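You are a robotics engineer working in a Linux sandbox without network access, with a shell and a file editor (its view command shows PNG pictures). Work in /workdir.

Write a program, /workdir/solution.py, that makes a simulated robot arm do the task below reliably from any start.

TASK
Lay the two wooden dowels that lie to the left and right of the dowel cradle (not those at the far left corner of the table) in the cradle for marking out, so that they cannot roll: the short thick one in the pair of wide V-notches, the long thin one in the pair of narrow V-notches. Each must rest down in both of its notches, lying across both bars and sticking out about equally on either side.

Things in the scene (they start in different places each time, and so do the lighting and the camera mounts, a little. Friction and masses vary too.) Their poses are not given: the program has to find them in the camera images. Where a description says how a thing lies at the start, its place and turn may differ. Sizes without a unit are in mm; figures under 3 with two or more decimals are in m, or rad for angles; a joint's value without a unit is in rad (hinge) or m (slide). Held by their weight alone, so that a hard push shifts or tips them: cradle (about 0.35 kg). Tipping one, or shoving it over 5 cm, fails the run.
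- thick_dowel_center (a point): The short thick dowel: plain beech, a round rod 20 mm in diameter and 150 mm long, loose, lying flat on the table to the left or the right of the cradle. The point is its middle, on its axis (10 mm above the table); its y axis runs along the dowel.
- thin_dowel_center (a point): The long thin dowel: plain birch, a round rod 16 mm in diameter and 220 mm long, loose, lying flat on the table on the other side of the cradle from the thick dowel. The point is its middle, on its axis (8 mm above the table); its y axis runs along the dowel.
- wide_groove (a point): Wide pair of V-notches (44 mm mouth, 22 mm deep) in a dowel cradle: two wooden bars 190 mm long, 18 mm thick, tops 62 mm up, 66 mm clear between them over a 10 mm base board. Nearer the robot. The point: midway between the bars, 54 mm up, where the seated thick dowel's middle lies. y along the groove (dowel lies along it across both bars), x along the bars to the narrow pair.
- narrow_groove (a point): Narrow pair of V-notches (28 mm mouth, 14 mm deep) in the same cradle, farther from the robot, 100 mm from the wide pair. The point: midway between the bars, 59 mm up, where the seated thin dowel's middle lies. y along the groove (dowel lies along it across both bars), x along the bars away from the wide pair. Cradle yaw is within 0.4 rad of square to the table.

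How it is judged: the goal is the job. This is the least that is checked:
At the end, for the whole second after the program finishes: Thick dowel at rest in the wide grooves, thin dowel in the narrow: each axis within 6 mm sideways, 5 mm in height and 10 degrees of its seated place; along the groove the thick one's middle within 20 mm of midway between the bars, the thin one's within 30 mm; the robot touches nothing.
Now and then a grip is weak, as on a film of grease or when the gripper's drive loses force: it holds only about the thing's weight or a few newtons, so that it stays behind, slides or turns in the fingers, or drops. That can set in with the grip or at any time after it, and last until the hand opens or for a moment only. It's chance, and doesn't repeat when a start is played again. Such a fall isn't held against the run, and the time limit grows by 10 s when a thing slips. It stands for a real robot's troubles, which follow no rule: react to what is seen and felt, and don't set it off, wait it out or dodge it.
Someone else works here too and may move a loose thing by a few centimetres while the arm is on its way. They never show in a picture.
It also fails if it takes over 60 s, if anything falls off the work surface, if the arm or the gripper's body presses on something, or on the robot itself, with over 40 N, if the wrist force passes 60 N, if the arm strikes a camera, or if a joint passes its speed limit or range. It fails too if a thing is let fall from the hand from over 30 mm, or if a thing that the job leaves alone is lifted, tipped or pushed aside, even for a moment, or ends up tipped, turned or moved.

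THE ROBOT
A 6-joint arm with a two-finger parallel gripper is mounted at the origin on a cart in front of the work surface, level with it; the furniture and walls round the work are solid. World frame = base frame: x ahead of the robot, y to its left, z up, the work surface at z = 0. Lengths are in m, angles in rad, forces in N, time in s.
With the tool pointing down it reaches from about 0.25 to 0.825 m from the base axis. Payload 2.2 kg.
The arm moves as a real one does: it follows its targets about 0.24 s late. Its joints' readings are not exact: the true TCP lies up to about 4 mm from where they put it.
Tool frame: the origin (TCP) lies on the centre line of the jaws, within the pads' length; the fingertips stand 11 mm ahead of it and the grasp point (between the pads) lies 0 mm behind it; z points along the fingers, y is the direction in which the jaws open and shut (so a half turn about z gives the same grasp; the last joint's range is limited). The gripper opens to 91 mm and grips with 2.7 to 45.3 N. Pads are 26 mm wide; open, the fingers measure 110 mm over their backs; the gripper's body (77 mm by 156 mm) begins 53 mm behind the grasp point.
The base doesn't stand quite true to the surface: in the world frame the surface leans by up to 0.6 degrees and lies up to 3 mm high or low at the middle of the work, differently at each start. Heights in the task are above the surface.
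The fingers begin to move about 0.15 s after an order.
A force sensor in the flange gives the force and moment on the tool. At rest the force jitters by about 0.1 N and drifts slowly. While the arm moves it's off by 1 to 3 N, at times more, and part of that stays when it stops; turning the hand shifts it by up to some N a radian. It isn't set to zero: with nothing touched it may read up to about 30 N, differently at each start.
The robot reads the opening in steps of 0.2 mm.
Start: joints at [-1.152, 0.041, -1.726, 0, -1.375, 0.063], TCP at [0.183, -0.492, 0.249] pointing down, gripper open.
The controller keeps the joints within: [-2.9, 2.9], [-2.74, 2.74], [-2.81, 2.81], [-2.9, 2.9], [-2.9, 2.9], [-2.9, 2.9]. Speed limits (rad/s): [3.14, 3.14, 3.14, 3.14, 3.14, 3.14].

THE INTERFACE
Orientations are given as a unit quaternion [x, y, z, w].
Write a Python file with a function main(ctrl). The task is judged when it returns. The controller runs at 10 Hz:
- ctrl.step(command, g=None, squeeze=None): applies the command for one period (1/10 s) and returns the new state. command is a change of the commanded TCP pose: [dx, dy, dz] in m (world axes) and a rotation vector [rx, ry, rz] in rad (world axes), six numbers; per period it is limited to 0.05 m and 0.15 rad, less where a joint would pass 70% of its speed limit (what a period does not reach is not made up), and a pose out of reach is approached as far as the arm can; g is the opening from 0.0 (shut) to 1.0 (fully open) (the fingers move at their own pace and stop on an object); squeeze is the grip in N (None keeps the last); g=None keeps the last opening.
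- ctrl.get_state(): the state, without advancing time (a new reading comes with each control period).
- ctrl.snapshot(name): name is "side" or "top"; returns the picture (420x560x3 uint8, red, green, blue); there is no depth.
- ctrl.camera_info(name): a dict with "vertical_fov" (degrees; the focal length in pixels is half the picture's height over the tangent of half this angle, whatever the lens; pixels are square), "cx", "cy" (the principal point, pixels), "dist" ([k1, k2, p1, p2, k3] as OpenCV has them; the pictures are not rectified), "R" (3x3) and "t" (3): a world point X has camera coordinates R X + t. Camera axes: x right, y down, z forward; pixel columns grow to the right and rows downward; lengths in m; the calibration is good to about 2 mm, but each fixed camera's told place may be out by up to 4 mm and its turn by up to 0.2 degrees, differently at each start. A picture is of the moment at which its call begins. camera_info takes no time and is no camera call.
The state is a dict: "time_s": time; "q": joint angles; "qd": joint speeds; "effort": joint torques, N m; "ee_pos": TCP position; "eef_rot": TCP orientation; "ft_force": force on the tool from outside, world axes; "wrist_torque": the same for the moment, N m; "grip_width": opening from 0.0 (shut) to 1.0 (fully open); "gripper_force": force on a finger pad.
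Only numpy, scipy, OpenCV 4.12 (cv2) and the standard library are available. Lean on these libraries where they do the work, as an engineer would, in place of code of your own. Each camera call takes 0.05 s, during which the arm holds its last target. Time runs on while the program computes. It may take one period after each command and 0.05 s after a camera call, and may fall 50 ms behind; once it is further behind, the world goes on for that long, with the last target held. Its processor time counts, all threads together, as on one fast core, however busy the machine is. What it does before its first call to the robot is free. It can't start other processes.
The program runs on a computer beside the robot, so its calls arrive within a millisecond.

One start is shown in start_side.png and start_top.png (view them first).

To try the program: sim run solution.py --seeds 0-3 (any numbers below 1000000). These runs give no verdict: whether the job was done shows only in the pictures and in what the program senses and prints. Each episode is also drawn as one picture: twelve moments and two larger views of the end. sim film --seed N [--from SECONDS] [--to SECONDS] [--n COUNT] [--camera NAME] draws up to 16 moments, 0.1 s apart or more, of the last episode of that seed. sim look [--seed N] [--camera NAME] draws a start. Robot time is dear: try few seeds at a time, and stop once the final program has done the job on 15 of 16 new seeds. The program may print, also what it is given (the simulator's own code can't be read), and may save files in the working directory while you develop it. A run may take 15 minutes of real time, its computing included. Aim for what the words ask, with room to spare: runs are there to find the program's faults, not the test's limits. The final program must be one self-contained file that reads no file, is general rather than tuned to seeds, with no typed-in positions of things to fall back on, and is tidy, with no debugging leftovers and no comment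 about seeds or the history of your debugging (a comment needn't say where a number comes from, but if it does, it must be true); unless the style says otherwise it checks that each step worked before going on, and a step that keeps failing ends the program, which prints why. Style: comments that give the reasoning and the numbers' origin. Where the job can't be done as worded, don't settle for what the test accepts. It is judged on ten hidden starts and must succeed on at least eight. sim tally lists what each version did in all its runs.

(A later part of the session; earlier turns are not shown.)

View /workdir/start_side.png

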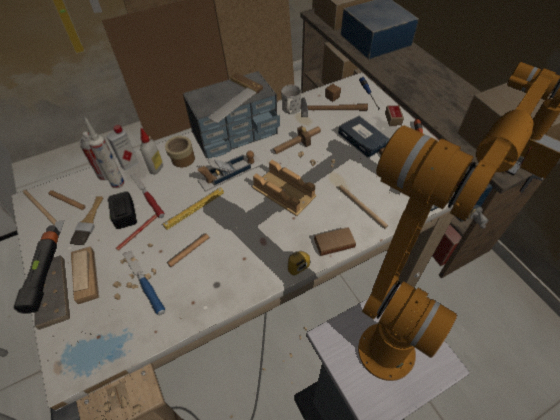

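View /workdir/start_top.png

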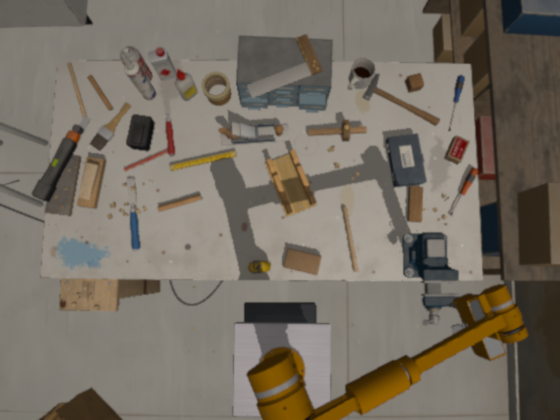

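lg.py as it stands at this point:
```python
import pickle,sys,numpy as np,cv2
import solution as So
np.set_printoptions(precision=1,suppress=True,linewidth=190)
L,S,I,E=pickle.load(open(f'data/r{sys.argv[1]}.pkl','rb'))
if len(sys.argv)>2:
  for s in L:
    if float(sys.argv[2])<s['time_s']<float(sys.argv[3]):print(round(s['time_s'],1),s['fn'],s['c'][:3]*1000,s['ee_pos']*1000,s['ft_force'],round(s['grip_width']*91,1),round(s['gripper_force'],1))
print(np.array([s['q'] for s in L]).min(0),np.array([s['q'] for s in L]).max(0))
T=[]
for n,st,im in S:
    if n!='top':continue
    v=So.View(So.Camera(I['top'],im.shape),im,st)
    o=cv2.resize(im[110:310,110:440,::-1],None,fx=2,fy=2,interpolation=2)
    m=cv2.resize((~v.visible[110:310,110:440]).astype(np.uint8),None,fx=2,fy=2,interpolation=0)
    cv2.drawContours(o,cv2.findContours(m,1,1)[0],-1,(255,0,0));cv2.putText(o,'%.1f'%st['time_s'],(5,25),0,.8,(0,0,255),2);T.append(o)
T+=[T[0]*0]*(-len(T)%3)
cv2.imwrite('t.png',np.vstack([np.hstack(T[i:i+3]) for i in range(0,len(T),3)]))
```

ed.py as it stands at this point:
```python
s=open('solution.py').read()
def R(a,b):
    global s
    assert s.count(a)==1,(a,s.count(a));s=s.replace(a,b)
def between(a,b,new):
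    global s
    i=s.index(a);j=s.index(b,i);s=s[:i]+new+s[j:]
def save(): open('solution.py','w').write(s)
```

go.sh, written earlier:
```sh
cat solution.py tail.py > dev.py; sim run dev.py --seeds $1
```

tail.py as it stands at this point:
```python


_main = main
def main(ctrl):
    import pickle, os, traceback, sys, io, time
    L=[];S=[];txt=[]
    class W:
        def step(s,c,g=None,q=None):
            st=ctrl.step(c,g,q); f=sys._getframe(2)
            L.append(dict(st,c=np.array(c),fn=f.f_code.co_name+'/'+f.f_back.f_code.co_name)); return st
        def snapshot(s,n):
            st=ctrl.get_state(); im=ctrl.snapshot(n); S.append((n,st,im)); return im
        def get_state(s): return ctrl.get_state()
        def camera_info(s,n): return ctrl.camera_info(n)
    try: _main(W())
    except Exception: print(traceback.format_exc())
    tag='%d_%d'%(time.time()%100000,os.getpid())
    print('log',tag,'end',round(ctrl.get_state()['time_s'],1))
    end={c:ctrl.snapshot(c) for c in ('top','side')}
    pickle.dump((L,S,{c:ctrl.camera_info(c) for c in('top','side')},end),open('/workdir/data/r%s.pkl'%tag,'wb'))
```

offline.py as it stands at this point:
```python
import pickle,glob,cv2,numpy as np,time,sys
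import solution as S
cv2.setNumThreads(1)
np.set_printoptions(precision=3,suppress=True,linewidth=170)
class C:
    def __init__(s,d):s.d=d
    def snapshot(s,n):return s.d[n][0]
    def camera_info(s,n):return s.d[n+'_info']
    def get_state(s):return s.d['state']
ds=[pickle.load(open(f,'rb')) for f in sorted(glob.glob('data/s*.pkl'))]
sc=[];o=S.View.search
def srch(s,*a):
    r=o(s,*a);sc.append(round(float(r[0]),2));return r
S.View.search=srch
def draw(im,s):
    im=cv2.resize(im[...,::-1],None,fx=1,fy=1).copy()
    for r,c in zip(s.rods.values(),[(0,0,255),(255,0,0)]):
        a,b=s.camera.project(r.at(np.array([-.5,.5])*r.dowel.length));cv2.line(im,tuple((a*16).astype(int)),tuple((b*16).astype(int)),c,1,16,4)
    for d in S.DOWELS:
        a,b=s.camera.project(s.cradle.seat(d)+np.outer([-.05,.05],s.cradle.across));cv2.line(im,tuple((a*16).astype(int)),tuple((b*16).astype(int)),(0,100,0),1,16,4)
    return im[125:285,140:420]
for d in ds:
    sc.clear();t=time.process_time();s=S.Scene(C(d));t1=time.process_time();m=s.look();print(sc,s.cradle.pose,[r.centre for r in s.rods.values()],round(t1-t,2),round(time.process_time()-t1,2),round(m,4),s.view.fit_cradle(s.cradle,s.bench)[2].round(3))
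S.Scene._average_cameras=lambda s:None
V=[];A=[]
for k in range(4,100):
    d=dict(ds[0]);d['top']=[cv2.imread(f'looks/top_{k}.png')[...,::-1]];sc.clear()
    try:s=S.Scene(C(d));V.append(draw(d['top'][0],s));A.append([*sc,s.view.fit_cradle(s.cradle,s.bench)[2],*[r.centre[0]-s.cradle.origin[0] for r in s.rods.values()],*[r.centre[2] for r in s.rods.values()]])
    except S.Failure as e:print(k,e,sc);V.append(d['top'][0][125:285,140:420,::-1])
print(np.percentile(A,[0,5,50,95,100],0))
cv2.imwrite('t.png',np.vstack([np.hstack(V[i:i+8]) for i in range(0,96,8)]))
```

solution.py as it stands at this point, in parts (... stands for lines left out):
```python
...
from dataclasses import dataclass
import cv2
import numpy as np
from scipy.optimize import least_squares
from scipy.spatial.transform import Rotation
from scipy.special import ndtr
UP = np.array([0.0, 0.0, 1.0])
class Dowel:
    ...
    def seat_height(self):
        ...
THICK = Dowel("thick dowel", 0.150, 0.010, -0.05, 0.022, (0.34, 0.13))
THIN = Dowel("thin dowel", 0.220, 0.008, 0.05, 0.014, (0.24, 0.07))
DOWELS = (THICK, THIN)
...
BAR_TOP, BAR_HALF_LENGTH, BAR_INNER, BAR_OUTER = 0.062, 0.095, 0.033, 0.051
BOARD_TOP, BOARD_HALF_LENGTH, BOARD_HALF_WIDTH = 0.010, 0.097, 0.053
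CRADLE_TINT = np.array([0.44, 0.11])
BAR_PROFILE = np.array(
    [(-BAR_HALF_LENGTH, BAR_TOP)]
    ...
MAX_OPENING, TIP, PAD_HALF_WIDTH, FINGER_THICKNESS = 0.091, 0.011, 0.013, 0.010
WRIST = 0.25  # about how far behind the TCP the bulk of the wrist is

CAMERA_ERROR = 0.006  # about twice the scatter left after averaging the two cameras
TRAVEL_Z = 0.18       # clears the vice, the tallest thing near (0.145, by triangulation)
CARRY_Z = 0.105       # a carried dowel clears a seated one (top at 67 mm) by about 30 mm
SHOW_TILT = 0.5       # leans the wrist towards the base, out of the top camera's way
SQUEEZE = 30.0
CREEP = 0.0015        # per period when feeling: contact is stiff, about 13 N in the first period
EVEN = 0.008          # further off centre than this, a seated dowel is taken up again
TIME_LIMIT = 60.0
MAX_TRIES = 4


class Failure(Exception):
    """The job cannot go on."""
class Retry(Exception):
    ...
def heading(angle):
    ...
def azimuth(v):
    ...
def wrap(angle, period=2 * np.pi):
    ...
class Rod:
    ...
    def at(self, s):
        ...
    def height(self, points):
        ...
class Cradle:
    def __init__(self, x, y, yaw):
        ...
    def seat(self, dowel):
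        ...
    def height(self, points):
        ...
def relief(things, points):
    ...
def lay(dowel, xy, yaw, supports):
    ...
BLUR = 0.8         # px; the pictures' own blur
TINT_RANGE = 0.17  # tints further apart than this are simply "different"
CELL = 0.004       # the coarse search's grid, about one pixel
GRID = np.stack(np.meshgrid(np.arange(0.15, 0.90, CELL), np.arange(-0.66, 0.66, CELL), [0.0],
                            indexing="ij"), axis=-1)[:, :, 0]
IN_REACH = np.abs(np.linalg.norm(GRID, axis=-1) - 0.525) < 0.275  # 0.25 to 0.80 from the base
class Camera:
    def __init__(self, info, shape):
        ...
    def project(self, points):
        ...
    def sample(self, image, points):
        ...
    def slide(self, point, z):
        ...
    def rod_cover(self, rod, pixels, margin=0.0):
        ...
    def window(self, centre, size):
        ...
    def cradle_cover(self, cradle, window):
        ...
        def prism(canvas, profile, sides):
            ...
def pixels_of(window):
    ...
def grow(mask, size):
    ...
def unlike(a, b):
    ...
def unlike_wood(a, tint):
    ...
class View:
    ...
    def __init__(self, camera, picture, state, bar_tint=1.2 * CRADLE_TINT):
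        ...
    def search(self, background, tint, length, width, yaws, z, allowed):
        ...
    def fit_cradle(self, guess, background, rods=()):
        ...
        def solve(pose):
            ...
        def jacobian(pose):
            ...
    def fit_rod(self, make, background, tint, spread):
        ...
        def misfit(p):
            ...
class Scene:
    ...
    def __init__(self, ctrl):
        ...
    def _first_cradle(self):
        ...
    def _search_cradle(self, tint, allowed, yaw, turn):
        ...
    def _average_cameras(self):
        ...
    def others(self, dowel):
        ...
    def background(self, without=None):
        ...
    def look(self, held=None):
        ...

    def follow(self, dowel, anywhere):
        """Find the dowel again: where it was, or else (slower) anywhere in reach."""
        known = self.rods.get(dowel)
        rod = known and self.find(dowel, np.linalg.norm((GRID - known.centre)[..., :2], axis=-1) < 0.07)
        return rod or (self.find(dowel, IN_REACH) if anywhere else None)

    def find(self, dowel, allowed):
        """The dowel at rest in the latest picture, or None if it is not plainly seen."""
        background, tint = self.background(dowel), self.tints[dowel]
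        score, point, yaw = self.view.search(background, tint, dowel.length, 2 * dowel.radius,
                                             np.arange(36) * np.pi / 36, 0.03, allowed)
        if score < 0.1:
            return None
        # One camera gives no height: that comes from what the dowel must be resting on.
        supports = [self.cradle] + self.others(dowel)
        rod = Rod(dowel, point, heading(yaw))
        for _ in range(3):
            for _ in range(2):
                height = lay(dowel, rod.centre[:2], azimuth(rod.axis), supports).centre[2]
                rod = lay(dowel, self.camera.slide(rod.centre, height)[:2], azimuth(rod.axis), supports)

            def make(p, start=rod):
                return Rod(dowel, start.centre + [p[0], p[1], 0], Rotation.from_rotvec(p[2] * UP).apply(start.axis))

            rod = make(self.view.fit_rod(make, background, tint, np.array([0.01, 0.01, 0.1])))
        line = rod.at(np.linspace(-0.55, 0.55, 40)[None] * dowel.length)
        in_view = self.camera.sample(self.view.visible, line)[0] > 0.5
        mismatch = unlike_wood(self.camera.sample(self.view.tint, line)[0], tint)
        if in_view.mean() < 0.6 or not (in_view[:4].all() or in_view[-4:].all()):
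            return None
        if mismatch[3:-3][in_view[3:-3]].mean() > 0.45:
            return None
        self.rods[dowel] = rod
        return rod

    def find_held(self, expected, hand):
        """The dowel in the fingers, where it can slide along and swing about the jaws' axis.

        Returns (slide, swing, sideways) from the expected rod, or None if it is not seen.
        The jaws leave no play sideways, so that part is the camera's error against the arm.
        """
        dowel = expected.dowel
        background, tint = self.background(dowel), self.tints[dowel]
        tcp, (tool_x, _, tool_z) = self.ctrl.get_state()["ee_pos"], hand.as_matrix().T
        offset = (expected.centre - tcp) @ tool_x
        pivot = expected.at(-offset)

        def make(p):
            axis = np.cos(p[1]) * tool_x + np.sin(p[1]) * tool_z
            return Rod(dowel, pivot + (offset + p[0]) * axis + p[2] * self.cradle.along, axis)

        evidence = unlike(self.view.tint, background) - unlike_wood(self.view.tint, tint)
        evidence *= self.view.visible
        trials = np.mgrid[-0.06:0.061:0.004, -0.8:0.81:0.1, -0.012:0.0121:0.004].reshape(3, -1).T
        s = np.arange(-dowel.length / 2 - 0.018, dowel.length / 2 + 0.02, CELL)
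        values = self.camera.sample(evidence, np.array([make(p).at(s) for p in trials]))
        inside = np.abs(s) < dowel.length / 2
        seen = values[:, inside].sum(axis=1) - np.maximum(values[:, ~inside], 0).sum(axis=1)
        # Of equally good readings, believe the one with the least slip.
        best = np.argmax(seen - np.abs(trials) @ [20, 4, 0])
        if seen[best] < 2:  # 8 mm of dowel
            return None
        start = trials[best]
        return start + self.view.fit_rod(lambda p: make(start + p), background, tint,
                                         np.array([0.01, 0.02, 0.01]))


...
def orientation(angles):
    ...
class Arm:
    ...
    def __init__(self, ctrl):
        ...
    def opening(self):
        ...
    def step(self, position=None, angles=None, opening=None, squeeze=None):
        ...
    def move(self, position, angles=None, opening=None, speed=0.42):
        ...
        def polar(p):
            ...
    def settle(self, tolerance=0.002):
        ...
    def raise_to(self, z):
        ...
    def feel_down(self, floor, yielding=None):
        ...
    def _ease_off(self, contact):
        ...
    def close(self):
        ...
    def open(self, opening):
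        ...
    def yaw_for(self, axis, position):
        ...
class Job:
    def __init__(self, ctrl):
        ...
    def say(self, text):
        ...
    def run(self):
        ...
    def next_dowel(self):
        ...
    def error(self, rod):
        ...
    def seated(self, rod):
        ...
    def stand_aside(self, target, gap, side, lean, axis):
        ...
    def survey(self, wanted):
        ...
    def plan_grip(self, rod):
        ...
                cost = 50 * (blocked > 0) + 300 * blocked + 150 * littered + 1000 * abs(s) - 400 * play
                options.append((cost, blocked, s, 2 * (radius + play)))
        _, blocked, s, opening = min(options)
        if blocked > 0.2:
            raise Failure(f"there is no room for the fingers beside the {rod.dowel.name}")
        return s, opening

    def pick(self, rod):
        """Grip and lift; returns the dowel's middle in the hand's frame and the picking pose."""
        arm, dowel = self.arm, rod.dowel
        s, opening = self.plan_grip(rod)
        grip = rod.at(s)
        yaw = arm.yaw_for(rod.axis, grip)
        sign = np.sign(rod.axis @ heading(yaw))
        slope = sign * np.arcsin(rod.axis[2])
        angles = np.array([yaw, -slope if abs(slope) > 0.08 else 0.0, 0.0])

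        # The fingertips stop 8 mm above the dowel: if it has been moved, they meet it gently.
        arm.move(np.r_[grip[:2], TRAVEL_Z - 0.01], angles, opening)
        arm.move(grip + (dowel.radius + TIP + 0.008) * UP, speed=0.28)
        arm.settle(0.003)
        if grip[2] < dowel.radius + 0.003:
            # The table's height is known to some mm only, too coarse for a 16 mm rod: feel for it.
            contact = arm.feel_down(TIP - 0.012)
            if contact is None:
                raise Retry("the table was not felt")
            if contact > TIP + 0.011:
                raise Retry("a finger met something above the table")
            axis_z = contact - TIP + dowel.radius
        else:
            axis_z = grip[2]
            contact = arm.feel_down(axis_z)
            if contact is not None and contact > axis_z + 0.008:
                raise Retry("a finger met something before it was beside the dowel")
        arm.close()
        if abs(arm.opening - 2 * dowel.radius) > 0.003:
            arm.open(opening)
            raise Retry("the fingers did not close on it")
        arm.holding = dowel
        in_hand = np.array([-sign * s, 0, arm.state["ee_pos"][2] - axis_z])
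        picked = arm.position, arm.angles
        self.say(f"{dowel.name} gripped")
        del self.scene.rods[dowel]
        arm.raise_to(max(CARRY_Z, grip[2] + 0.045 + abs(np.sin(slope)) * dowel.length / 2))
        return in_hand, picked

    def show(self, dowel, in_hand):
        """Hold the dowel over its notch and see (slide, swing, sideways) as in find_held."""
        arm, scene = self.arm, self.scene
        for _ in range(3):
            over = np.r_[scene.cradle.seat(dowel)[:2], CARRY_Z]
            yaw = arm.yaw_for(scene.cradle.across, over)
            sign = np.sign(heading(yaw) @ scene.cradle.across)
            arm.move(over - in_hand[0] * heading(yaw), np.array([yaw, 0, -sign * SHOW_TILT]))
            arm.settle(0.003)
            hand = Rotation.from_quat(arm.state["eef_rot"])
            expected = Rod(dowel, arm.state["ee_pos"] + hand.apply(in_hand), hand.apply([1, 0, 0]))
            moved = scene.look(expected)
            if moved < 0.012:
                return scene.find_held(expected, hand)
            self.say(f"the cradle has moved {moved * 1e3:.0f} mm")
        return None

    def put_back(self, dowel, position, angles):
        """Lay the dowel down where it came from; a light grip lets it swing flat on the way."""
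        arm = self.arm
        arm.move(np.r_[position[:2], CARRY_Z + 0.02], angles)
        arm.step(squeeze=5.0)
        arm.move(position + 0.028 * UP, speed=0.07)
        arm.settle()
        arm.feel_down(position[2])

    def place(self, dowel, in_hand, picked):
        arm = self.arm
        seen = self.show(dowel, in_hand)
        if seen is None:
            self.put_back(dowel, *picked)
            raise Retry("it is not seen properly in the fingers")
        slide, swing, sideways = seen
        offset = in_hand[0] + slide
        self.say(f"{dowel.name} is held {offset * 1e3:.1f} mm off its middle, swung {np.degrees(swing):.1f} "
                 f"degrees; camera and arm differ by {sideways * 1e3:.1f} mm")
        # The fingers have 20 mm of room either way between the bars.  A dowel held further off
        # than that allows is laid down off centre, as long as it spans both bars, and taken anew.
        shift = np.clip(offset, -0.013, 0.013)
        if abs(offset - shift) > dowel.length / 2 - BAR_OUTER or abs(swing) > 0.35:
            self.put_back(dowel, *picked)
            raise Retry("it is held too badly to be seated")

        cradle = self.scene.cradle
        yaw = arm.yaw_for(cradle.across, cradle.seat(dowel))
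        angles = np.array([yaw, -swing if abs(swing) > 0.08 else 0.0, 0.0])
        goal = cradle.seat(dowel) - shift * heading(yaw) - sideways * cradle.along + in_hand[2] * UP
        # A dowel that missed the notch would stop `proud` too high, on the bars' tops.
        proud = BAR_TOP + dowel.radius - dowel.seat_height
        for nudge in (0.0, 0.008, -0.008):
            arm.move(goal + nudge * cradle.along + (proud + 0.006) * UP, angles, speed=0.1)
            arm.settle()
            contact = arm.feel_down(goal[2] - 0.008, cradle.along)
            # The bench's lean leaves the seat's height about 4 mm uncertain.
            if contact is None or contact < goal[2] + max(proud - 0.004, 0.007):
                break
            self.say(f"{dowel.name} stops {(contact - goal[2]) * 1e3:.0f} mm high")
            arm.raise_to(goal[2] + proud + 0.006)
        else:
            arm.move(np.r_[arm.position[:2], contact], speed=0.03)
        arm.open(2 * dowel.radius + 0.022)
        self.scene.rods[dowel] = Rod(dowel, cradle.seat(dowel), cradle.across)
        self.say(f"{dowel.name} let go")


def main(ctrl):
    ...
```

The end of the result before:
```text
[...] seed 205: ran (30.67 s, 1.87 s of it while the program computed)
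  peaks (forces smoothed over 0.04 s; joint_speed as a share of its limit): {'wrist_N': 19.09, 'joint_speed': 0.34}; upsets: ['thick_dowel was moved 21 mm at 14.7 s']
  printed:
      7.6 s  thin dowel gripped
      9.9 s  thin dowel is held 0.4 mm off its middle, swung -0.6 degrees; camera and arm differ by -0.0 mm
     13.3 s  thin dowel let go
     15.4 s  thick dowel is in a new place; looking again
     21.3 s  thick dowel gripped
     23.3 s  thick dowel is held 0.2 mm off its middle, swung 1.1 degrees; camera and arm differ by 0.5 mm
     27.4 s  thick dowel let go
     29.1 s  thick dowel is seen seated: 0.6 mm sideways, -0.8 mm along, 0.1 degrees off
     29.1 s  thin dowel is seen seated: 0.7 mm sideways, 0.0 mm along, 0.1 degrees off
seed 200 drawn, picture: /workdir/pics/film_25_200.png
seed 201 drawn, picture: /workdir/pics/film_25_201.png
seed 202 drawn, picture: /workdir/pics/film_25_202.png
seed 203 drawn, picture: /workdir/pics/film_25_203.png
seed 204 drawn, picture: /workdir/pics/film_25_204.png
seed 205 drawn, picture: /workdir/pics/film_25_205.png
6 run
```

```bash
cd /workdir; python3 - <<'E'
s=open('tail.py').read()
s=s.replace("    try: _main(W())\n    except Exception: print(traceback.format_exc())","    try: _main(W())\n    except BaseException: print(traceback.format_exc()[-300:])")
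s=s.replace("S.append((n,st,im)); return im","S.append((n,st,im)); return im").replace("    tag=","    tag=").replace("    print('log',tag,'end',round(ctrl.get_state()['time_s'],1))\n    end={c:ctrl.snapshot(c) for c in ('top','side')}\n","    print('log',tag); end=None\n").replace("{c:ctrl.camera_info(c) for c in('top','side')},end","info,end").replace("L=[];S=[];txt=[]","L=[];S=[];info={c:ctrl.camera_info(c) for c in('top','side')}")
s=s.replace("S.append((n,st,im));","S.append((n,st,im)); len(S)<6 and pickle.dump((L,S,info,None),open('/workdir/data/p%d.pkl'%os.getpid(),'wb'));")
open('tail.py','w').write(s)
E
sh go.sh 203-204; ls data/p*
```

View /workdir/pics/film_25_204.png

```text
seed 203: ran (48.58 s, 2.42 s of it while the program computed)
  peaks (forces smoothed over 0.04 s; joint_speed as a share of its limit): {'wrist_N': 19.95, 'joint_speed': 0.34}; upsets: ['thick_dowel was moved 23 mm at 16.2 s']
  printed:
      7.3 s  thin dowel gripped
      9.7 s  thin dowel is held -1.7 mm off its middle, swung -0.6 degrees; camera and arm differ by 0.9 mm
     13.2 s  thin dowel let go
     21.2 s  thick dowel gripped
     23.9 s  thick dowel is held 18.5 mm off its middle, swung -15.1 degrees; camera and arm differ by 4.5 mm
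     26.3 s  thick dowel stops 17 mm high
     28.9 s  thick dowel stops 15 mm high
     32.1 s  thick dowel let go
     33.6 s  thick dowel is in a new place; looking again
     40.1 s  thick dowel gripped
     41.8 s  thick dowel is held -0.5 mm off its middle, swung -6.0 degrees; camera and arm differ by -0.4 mm
     45.4 s  thick dowel let go
     47.0 s  thick dowel is seen seated: 0.3 mm sideways, 0.3 mm along, 0.3 degrees off
     47.0 s  thin dowel is seen seated: 0.9 mm sideways, -0.2 mm along, 0.1 degrees off
    log 27045_3009
seed 204: stopped at 5.00 s: the force at the wrist passed 60 N (5.0 s, 1.18 s of it while the program computed)
  peaks (forces smoothed over 0.04 s; joint_speed as a share of its limit): {'wrist_N': 60.02, 'joint_speed': 0.3}
  printed:
      2.7 s  thin dowel is in a new place; looking again
    lf.state = self.ctrl.step(command, g, squeeze)
                     ~~~~~~~~~~~~~~^^^^^^^^^^^^^^^^^^^^^
      File "/workdir/dev.py", line 879, in step
        st=ctrl.step(c,g,q); f=sys._getframe(2)
    Over: ended
    
    log 27000_3010
seed 203 drawn, picture: /workdir/pics/film_27_203.png
seed 204 drawn, picture: /workdir/pics/film_27_204.png
2 run
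data/p3009.pkl
data/p3010.pkl
```

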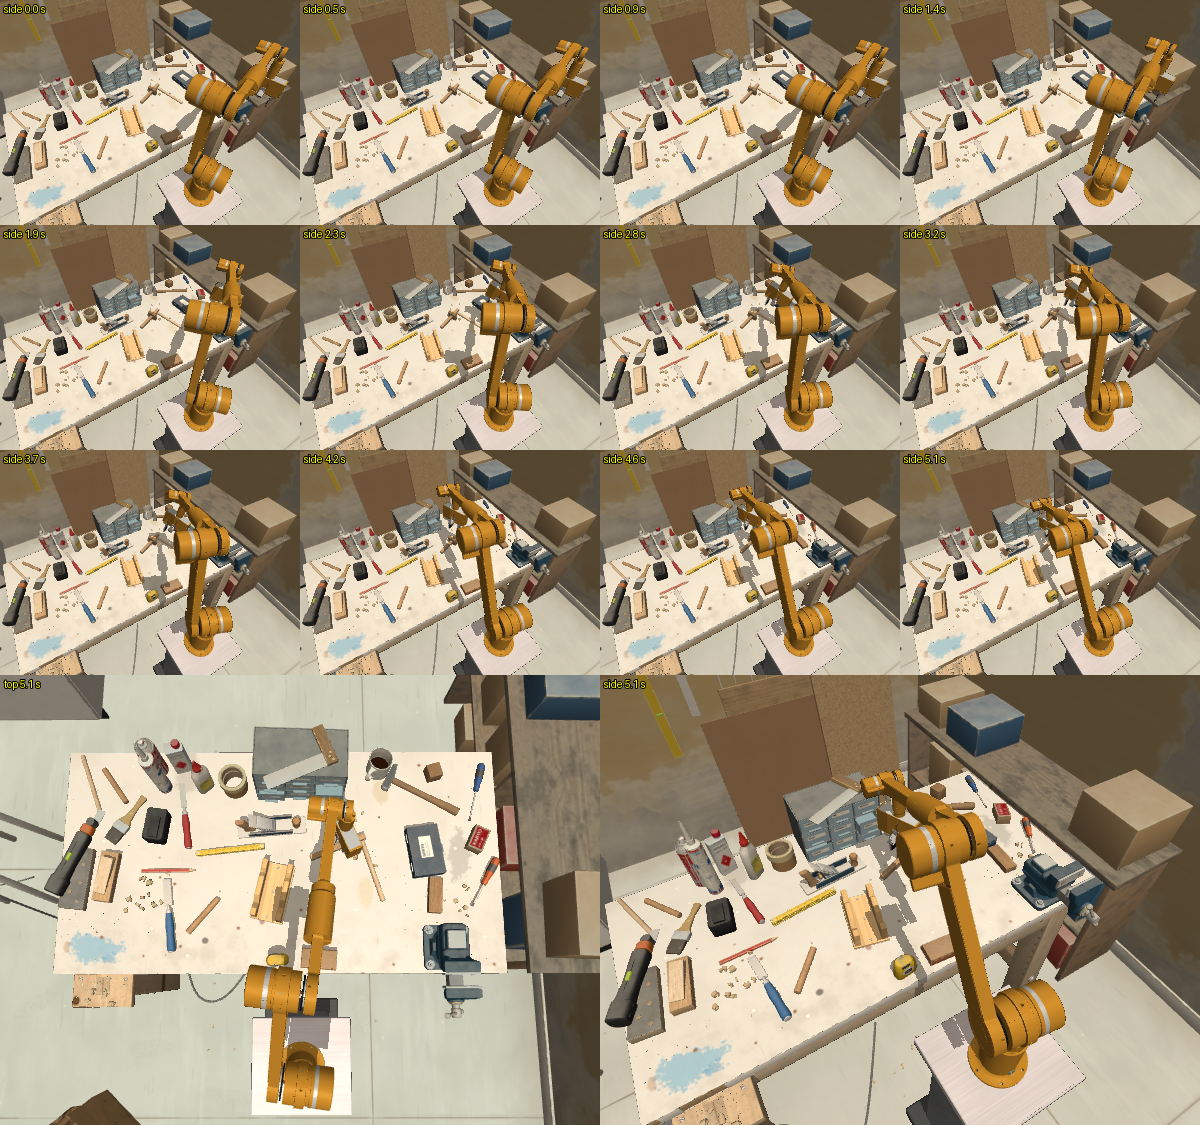

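```bash
cd /workdir; python3 lg.py 27000_3010; cp t.png a.png; python3 lg.py 27045_3009; python3 - <<'E'
import cv2,numpy as np,pickle,solution as So
np.set_printoptions(precision=3,suppress=True)
cv2.imwrite('t.png',np.vstack([cv2.imread('a.png'),cv2.imread('t.png')]))
L,S,I,_=pickle.load(open('data/r27000_3010.pkl','rb'))
class C:
    i=-1
    def snapshot(s,n):s.i+=1;return S[s.i][2]
    def get_state(s):return S[max(s.i,0)][1]
    def camera_info(s,n):return I[n]
o=So.View.search
def srch(s,*a):
    r=o(s,*a);print('search',r);return r
So.View.search=srch
sc=So.Scene(C());print(sc.cradle.pose,sc.rods,sc.tints,sc.cradle_tints)
sc.look();print(sc.follow(So.THIN,True))
L=pickle.load(open('data/r27045_3009.pkl','rb'))[0];at=lambda t:min(L,key=lambda s:abs(s['time_s']-t))['ee_pos']
print(np.linalg.norm(at(16.2)-at(21)))
E
```

View /workdir/t.png

```text
[-1.2  0.  -1.7 -0.  -1.4  0.1] [-0.1  0.7 -1.2  0.3 -1.1  1. ]
[-1.2 -0.3 -2.4 -0.3 -1.4 -2. ] [ 0.9  0.7 -1.3  0.3 -0.5  0.1]
search (np.float32(0.9015146), array([0.566, 0.092, 0.031]), np.float64(-0.20000000000000007))
search (np.float32(0.8770218), array([0.482, 0.324, 0.03 ]), np.float64(2.443460952792061))
search (np.float32(0.6585732), array([ 0.714, -0.128,  0.03 ]), np.float64(2.007128639793479))
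[ 0.562  0.094 -0.22 ] {Dowel(name='thick dowel', length=0.15, radius=0.01, notch_x=-0.05, notch_depth=0.022, tint=(0.34, 0.13)): Rod(dowel=Dowel(name='thick dowel', length=0.15, radius=0.01, notch_x=-0.05, notch_depth=0.022, tint=(0.34, 0.13)), centre=array([0.484, 0.327, 0.01 ]), axis=array([-0.76,  0.65,  0.  ])), Dowel(name='thin dowel', length=0.22, radius=0.008, notch_x=0.05, notch_depth=0.014, tint=(0.24, 0.07)): Rod(dowel=Dowel(name='thin dowel', length=0.22, radius=0.008, notch_x=0.05, notch_depth=0.014, tint=(0.24, 0.07)), centre=array([ 0.719, -0.122,  0.008]), axis=array([-0.397,  0.918,  0.   ]))} {Dowel(name='thick dowel', length=0.15, radius=0.01, notch_x=-0.05, notch_depth=0.022, tint=(0.34, 0.13)): array([0.335, 0.122], dtype=float32), Dowel(name='thin dowel', length=0.22, radius=0.008, notch_x=0.05, notch_depth=0.014, tint=(0.24, 0.07)): array([0.285, 0.102], dtype=float32)} [[0.346 0.07 ]
 [0.431 0.101]]
search (np.float32(0.7619226), array([ 0.714, -0.128,  0.03 ]), np.float64(2.007128639793479))
Rod(dowel=Dowel(name='thin dowel', length=0.22, radius=0.008, notch_x=0.05, notch_depth=0.014, tint=(0.24, 0.07)), centre=array([ 0.721, -0.131,  0.008]), axis=array([-0.391,  0.921,  0.   ]))
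0.19549115955172783
```

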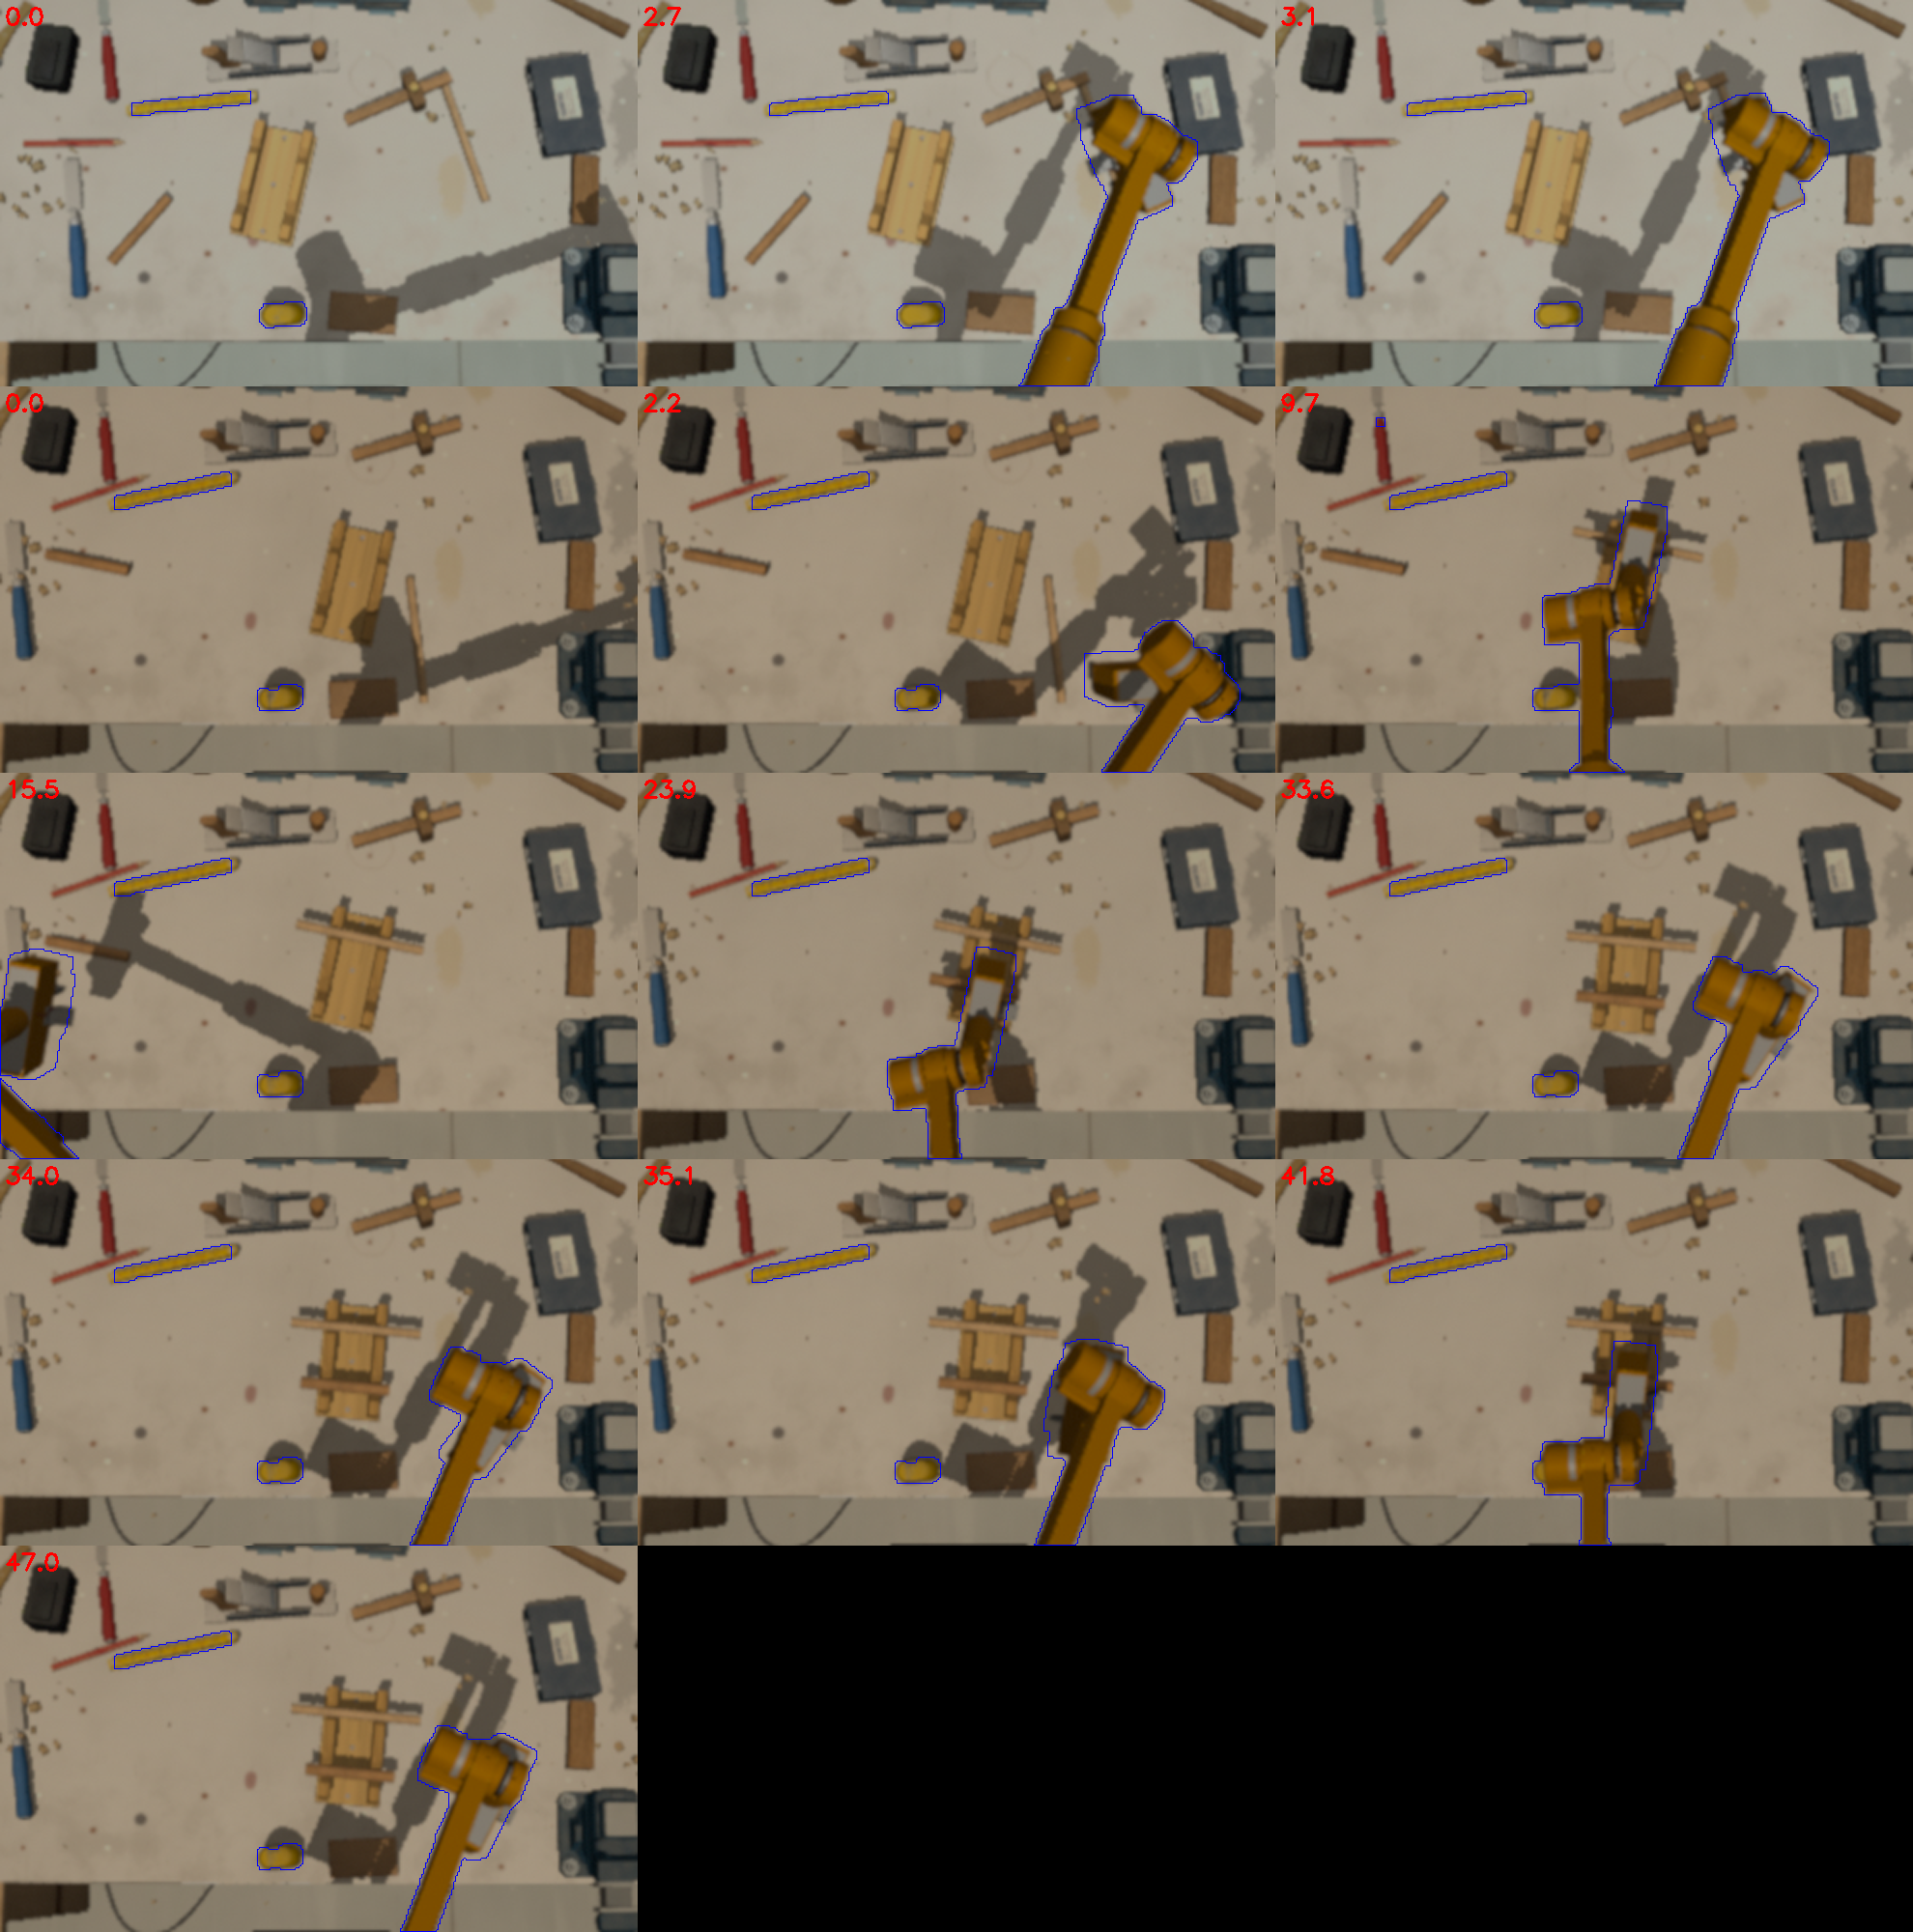

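```bash
cd /workdir; (for s in $(seq 1000 1119); do p=$(sim look --seed $s --camera top | sed 's/picture: //'); mv $p looks/top_$s.png; done) ; python3 - <<'E'
from ed import *
between("    def find(self, dowel, allowed):","    def find_held",'''    def find(self, dowel, allowed):
        """The dowel at rest in the latest picture, or None if it is not plainly seen."""
        background, tint = self.background(dowel), self.tints[dowel]
        best, best_score = None, 0.1
        for _ in range(3):
            score, point, yaw = self.view.search(background, tint, dowel.length, 2 * dowel.radius,
                                                 np.arange(36) * np.pi / 36, 0.03, allowed)
            if score <= best_score:
                break
            rod = self._refine(Rod(dowel, point, heading(yaw)), background)
            flaws = self._flaws(rod, background)
            if score - flaws > best_score:
                best, best_score = rod, score - flaws
            allowed = allowed & (np.linalg.norm((GRID - point)[..., :2], axis=-1) > 0.05)
            if flaws < 0.1 or not allowed.any():
                break
        if best:
            self.rods[dowel] = best
        return best

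    def _refine(self, rod, background):
        """One camera gives no height: that comes from what the dowel must be resting on."""
        dowel = rod.dowel
        supports = [self.cradle] + self.others(dowel)
        for _ in range(3):
            for _ in range(2):
                height = lay(dowel, rod.centre[:2], azimuth(rod.axis), supports).centre[2]
                rod = lay(dowel, self.camera.slide(rod.centre, height)[:2], azimuth(rod.axis), supports)

            def make(p, start=rod):
                axis = Rotation.from_rotvec(p[2] * UP).apply(start.axis)
                return Rod(dowel, start.centre + [p[0], p[1], 0], axis)

            rod = make(self.view.fit_rod(make, background, self.tints[dowel], np.array([0.01, 0.01, 0.1])))
        return rod

    def _flaws(self, rod, background):
        """What speaks against this being a plain rod in good view, in units of the search's score."""
        view, tint, half = self.view, self.tints[rod.dowel], rod.dowel.length / 2
        s = np.linspace(-1.1, 1.1, 45) * half
        beside = np.array([-1, 0, 1])[:, None] * (rod.dowel.radius + 0.011)
        lines = rod.at(s) + beside[..., None] * heading(azimuth(rod.axis) + np.pi / 2)
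        seen, behind = (self.camera.sample(image, lines) for image in (view.tint, background))
        in_view = self.camera.sample(view.visible, lines) > 0.5
        if in_view[1].mean() < 0.6 or not (in_view[1, :5].all() or in_view[1, -5:].all()):
            return np.inf
        wrong = unlike_wood(seen[1], tint) * in_view[1]
        if wrong[3:-3].mean() > 0.45:
            return np.inf
        # The marking gauge's stem looks much like a dowel, but its fence sticks out on both
        # sides at one place, and it is shorter than the thin dowel.
        other_wood = unlike(seen, behind) * (1 - unlike_wood(seen, tint)) * in_view
        fence = np.minimum(other_wood[0], other_wood[2]).max()
        return 0.5 * fence + 0.3 * max(wrong[3:6].mean(), wrong[-6:-3].mean())

''')
R("best = np.argmax(seen - np.abs(trials) @ [20, 4, 0])","best = np.argmax(seen - np.abs(trials) @ [20, 10, 100])")
R("abs(swing) > 0.35","abs(swing) > 0.5")
R("""        angles = np.array([yaw, -swing if abs(swing) > 0.08 else 0.0, 0.0])
""","""        # With one end hidden, swing can pass for camera error: believe no more than is likely.
        sideways = np.clip(sideways, -CAMERA_ERROR, CAMERA_ERROR)
""")
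R("(proud + 0.006) * UP, angles, speed=0.1)","(proud + 0.006) * UP,\n                     np.array([yaw, 0, 0]), speed=0.1)")
R("        for nudge in","        arm.step(squeeze=LIGHT_SQUEEZE)\n        for nudge in")
R("arm.step(squeeze=5.0)","arm.step(squeeze=LIGHT_SQUEEZE)")
R('"""Lay the dowel down where it came from; a light grip lets it swing flat on the way."""','"""Lay the dowel down where it came from."""')
R("SQUEEZE = 30.0\n","SQUEEZE = 30.0\nLIGHT_SQUEEZE = 8.0   # for laying down: a dowel that has swung is turned level by what it meets\n")
between("    def pick(self, rod):","        arm.settle(0.003)\n        if grip",'''    def hover(self, rod):
        """Bring the open hand over the place to grip; returns that place along the rod."""
        s, opening = self.plan_grip(rod)
        yaw = self.arm.yaw_for(rod.axis, rod.at(s))
        slope = np.sign(rod.axis @ heading(yaw)) * np.arcsin(rod.axis[2])
        angles = np.array([yaw, -slope if abs(slope) > 0.08 else 0.0, 0.0])
        self.arm.move(np.r_[rod.at(s)[:2], TRAVEL_Z - 0.01], angles, opening)
        return s

    def pick(self, rod):
        """Grip and lift; returns the dowel's middle in the hand's frame and the picking pose."""
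        arm, dowel = self.arm, rod.dowel
        s = self.hover(rod)
        # A last look, which helps when the wrist leaves enough of the dowel in view.
        self.scene.look()
        latest = self.scene.follow(dowel, anywhere=False)
        if latest and np.linalg.norm(latest.centre - rod.centre) > 0.008:
            self.say(f"{dowel.name} has just been moved")
            rod = latest
            s = self.hover(rod)
        grip, opening = rod.at(s), arm.opening
        sign = np.sign(rod.axis @ heading(arm.angles[0]))

        # The fingertips stop 8 mm above the dowel: if it is not where it was, they meet it gently.
        arm.move(grip + (dowel.radius + TIP + 0.008) * UP, speed=0.28)
''')
R("        grip, opening = rod.at(s), arm.opening\n","        grip = rod.at(s)\n")
R("        arm.close()\n","        opening = arm.opening\n        arm.close()\n")
R("abs(np.sin(slope))","abs(rod.axis[2])")
save()
E
python3 - <<'E'
import pickle,cv2
L,S,I,_=pickle.load(open('/workdir/data/r27000_3010.pkl','rb'));cv2.imwrite('/workdir/looks/top_204.png',S[0][2][...,::-1])
E
cat > off2.py <<'E'
exec(open('offline.py').read().split('for d in ds:')[0])
S.Scene._average_cameras=lambda s:None
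fl=[];of=S.Scene._flaws
def f(s,*a):
    r=of(s,*a);fl.append(round(float(r),2));return r
S.Scene._flaws=f
V=[];A=[]
for k in [204,*range(1000,1120),*range(4,100)]:
    d=dict(ds[0]);d['top']=[cv2.imread(f'looks/top_{k}.png')[...,::-1]];sc.clear();fl.clear()
    try:
        s=S.Scene(C(d));V.append(draw(d['top'][0],s))
        if len(fl)>2 or k==204:print(k,sc,fl)
        # margin: best rival once the true dowel is ruled out
        row=[];s.bench=s.bench*0;rods=dict(s.rods)
        for D in S.DOWELS:
            s.rods={} if D is S.THICK else {S.THICK:rods[S.THICK]};s.tints[D]=np.array(D.tint)
            al=S.IN_REACH&(S.GRID[...,0]<s.cradle.origin[0]+.22)&(np.abs(S.GRID[...,1]-s.cradle.origin[1])>.07);near=np.linalg.norm((S.GRID-rods[D].centre)[...,:2],axis=-1)<.1
            for a in (near,al&~near):
                sc.clear();fl.clear();s.find(D,a);row.append(max([x-y for x,y in zip(sc,fl)]+[0]))
        A.append(row+[r.centre[0]-s.cradle.origin[0] for r in rods.values()])
        if min(row[0]-row[1],row[2]-row[3])<.2:print('close',k,np.round(row,2))
    except S.Failure as e:print(k,e,sc,fl);V.append(d['top'][0][125:285,140:420,::-1])
print(np.percentile(A,[0,5,50,95,100],0))
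cv2.imwrite('t.png',np.vstack([np.hstack(V[i:i+10]) for i in range(0,120,10)]))
E
OMP_NUM_THREADS=1 OPENBLAS_NUM_THREADS=1 python3 off2.py
```

View /workdir/t.png

```text
204 [0.91, 0.88, 0.68] [0.0, 0.01]
1018 [0.91, 0.83, 0.69, 0.65] [0.01, 0.71, 0.01]
1046 [0.61, 0.75, 0.63, 0.61] [0.03, 0.59, 0.06]
1057 [0.83, 0.79, 0.67, 0.59] [0.03, 0.59, 0.01]
1077 no thick dowel is seen beside the cradle [0.65, 0.3, 0.1, 0.06] [inf, inf]
1081 the cradle is not seen [0.04] []
93 [0.78, 0.84, 0.76, 0.65, 0.11] [0.04, 0.17, 0.59]
[[ 0.4    0.     0.36   0.    -0.252 -0.272]
 [ 0.59   0.     0.62   0.    -0.22  -0.178]
 [ 0.8    0.12   0.8    0.04  -0.065 -0.058]
 [ 0.903  0.38   0.91   0.193  0.051  0.073]
 [ 0.98   0.5    0.95   0.25   0.114  0.145]]
```

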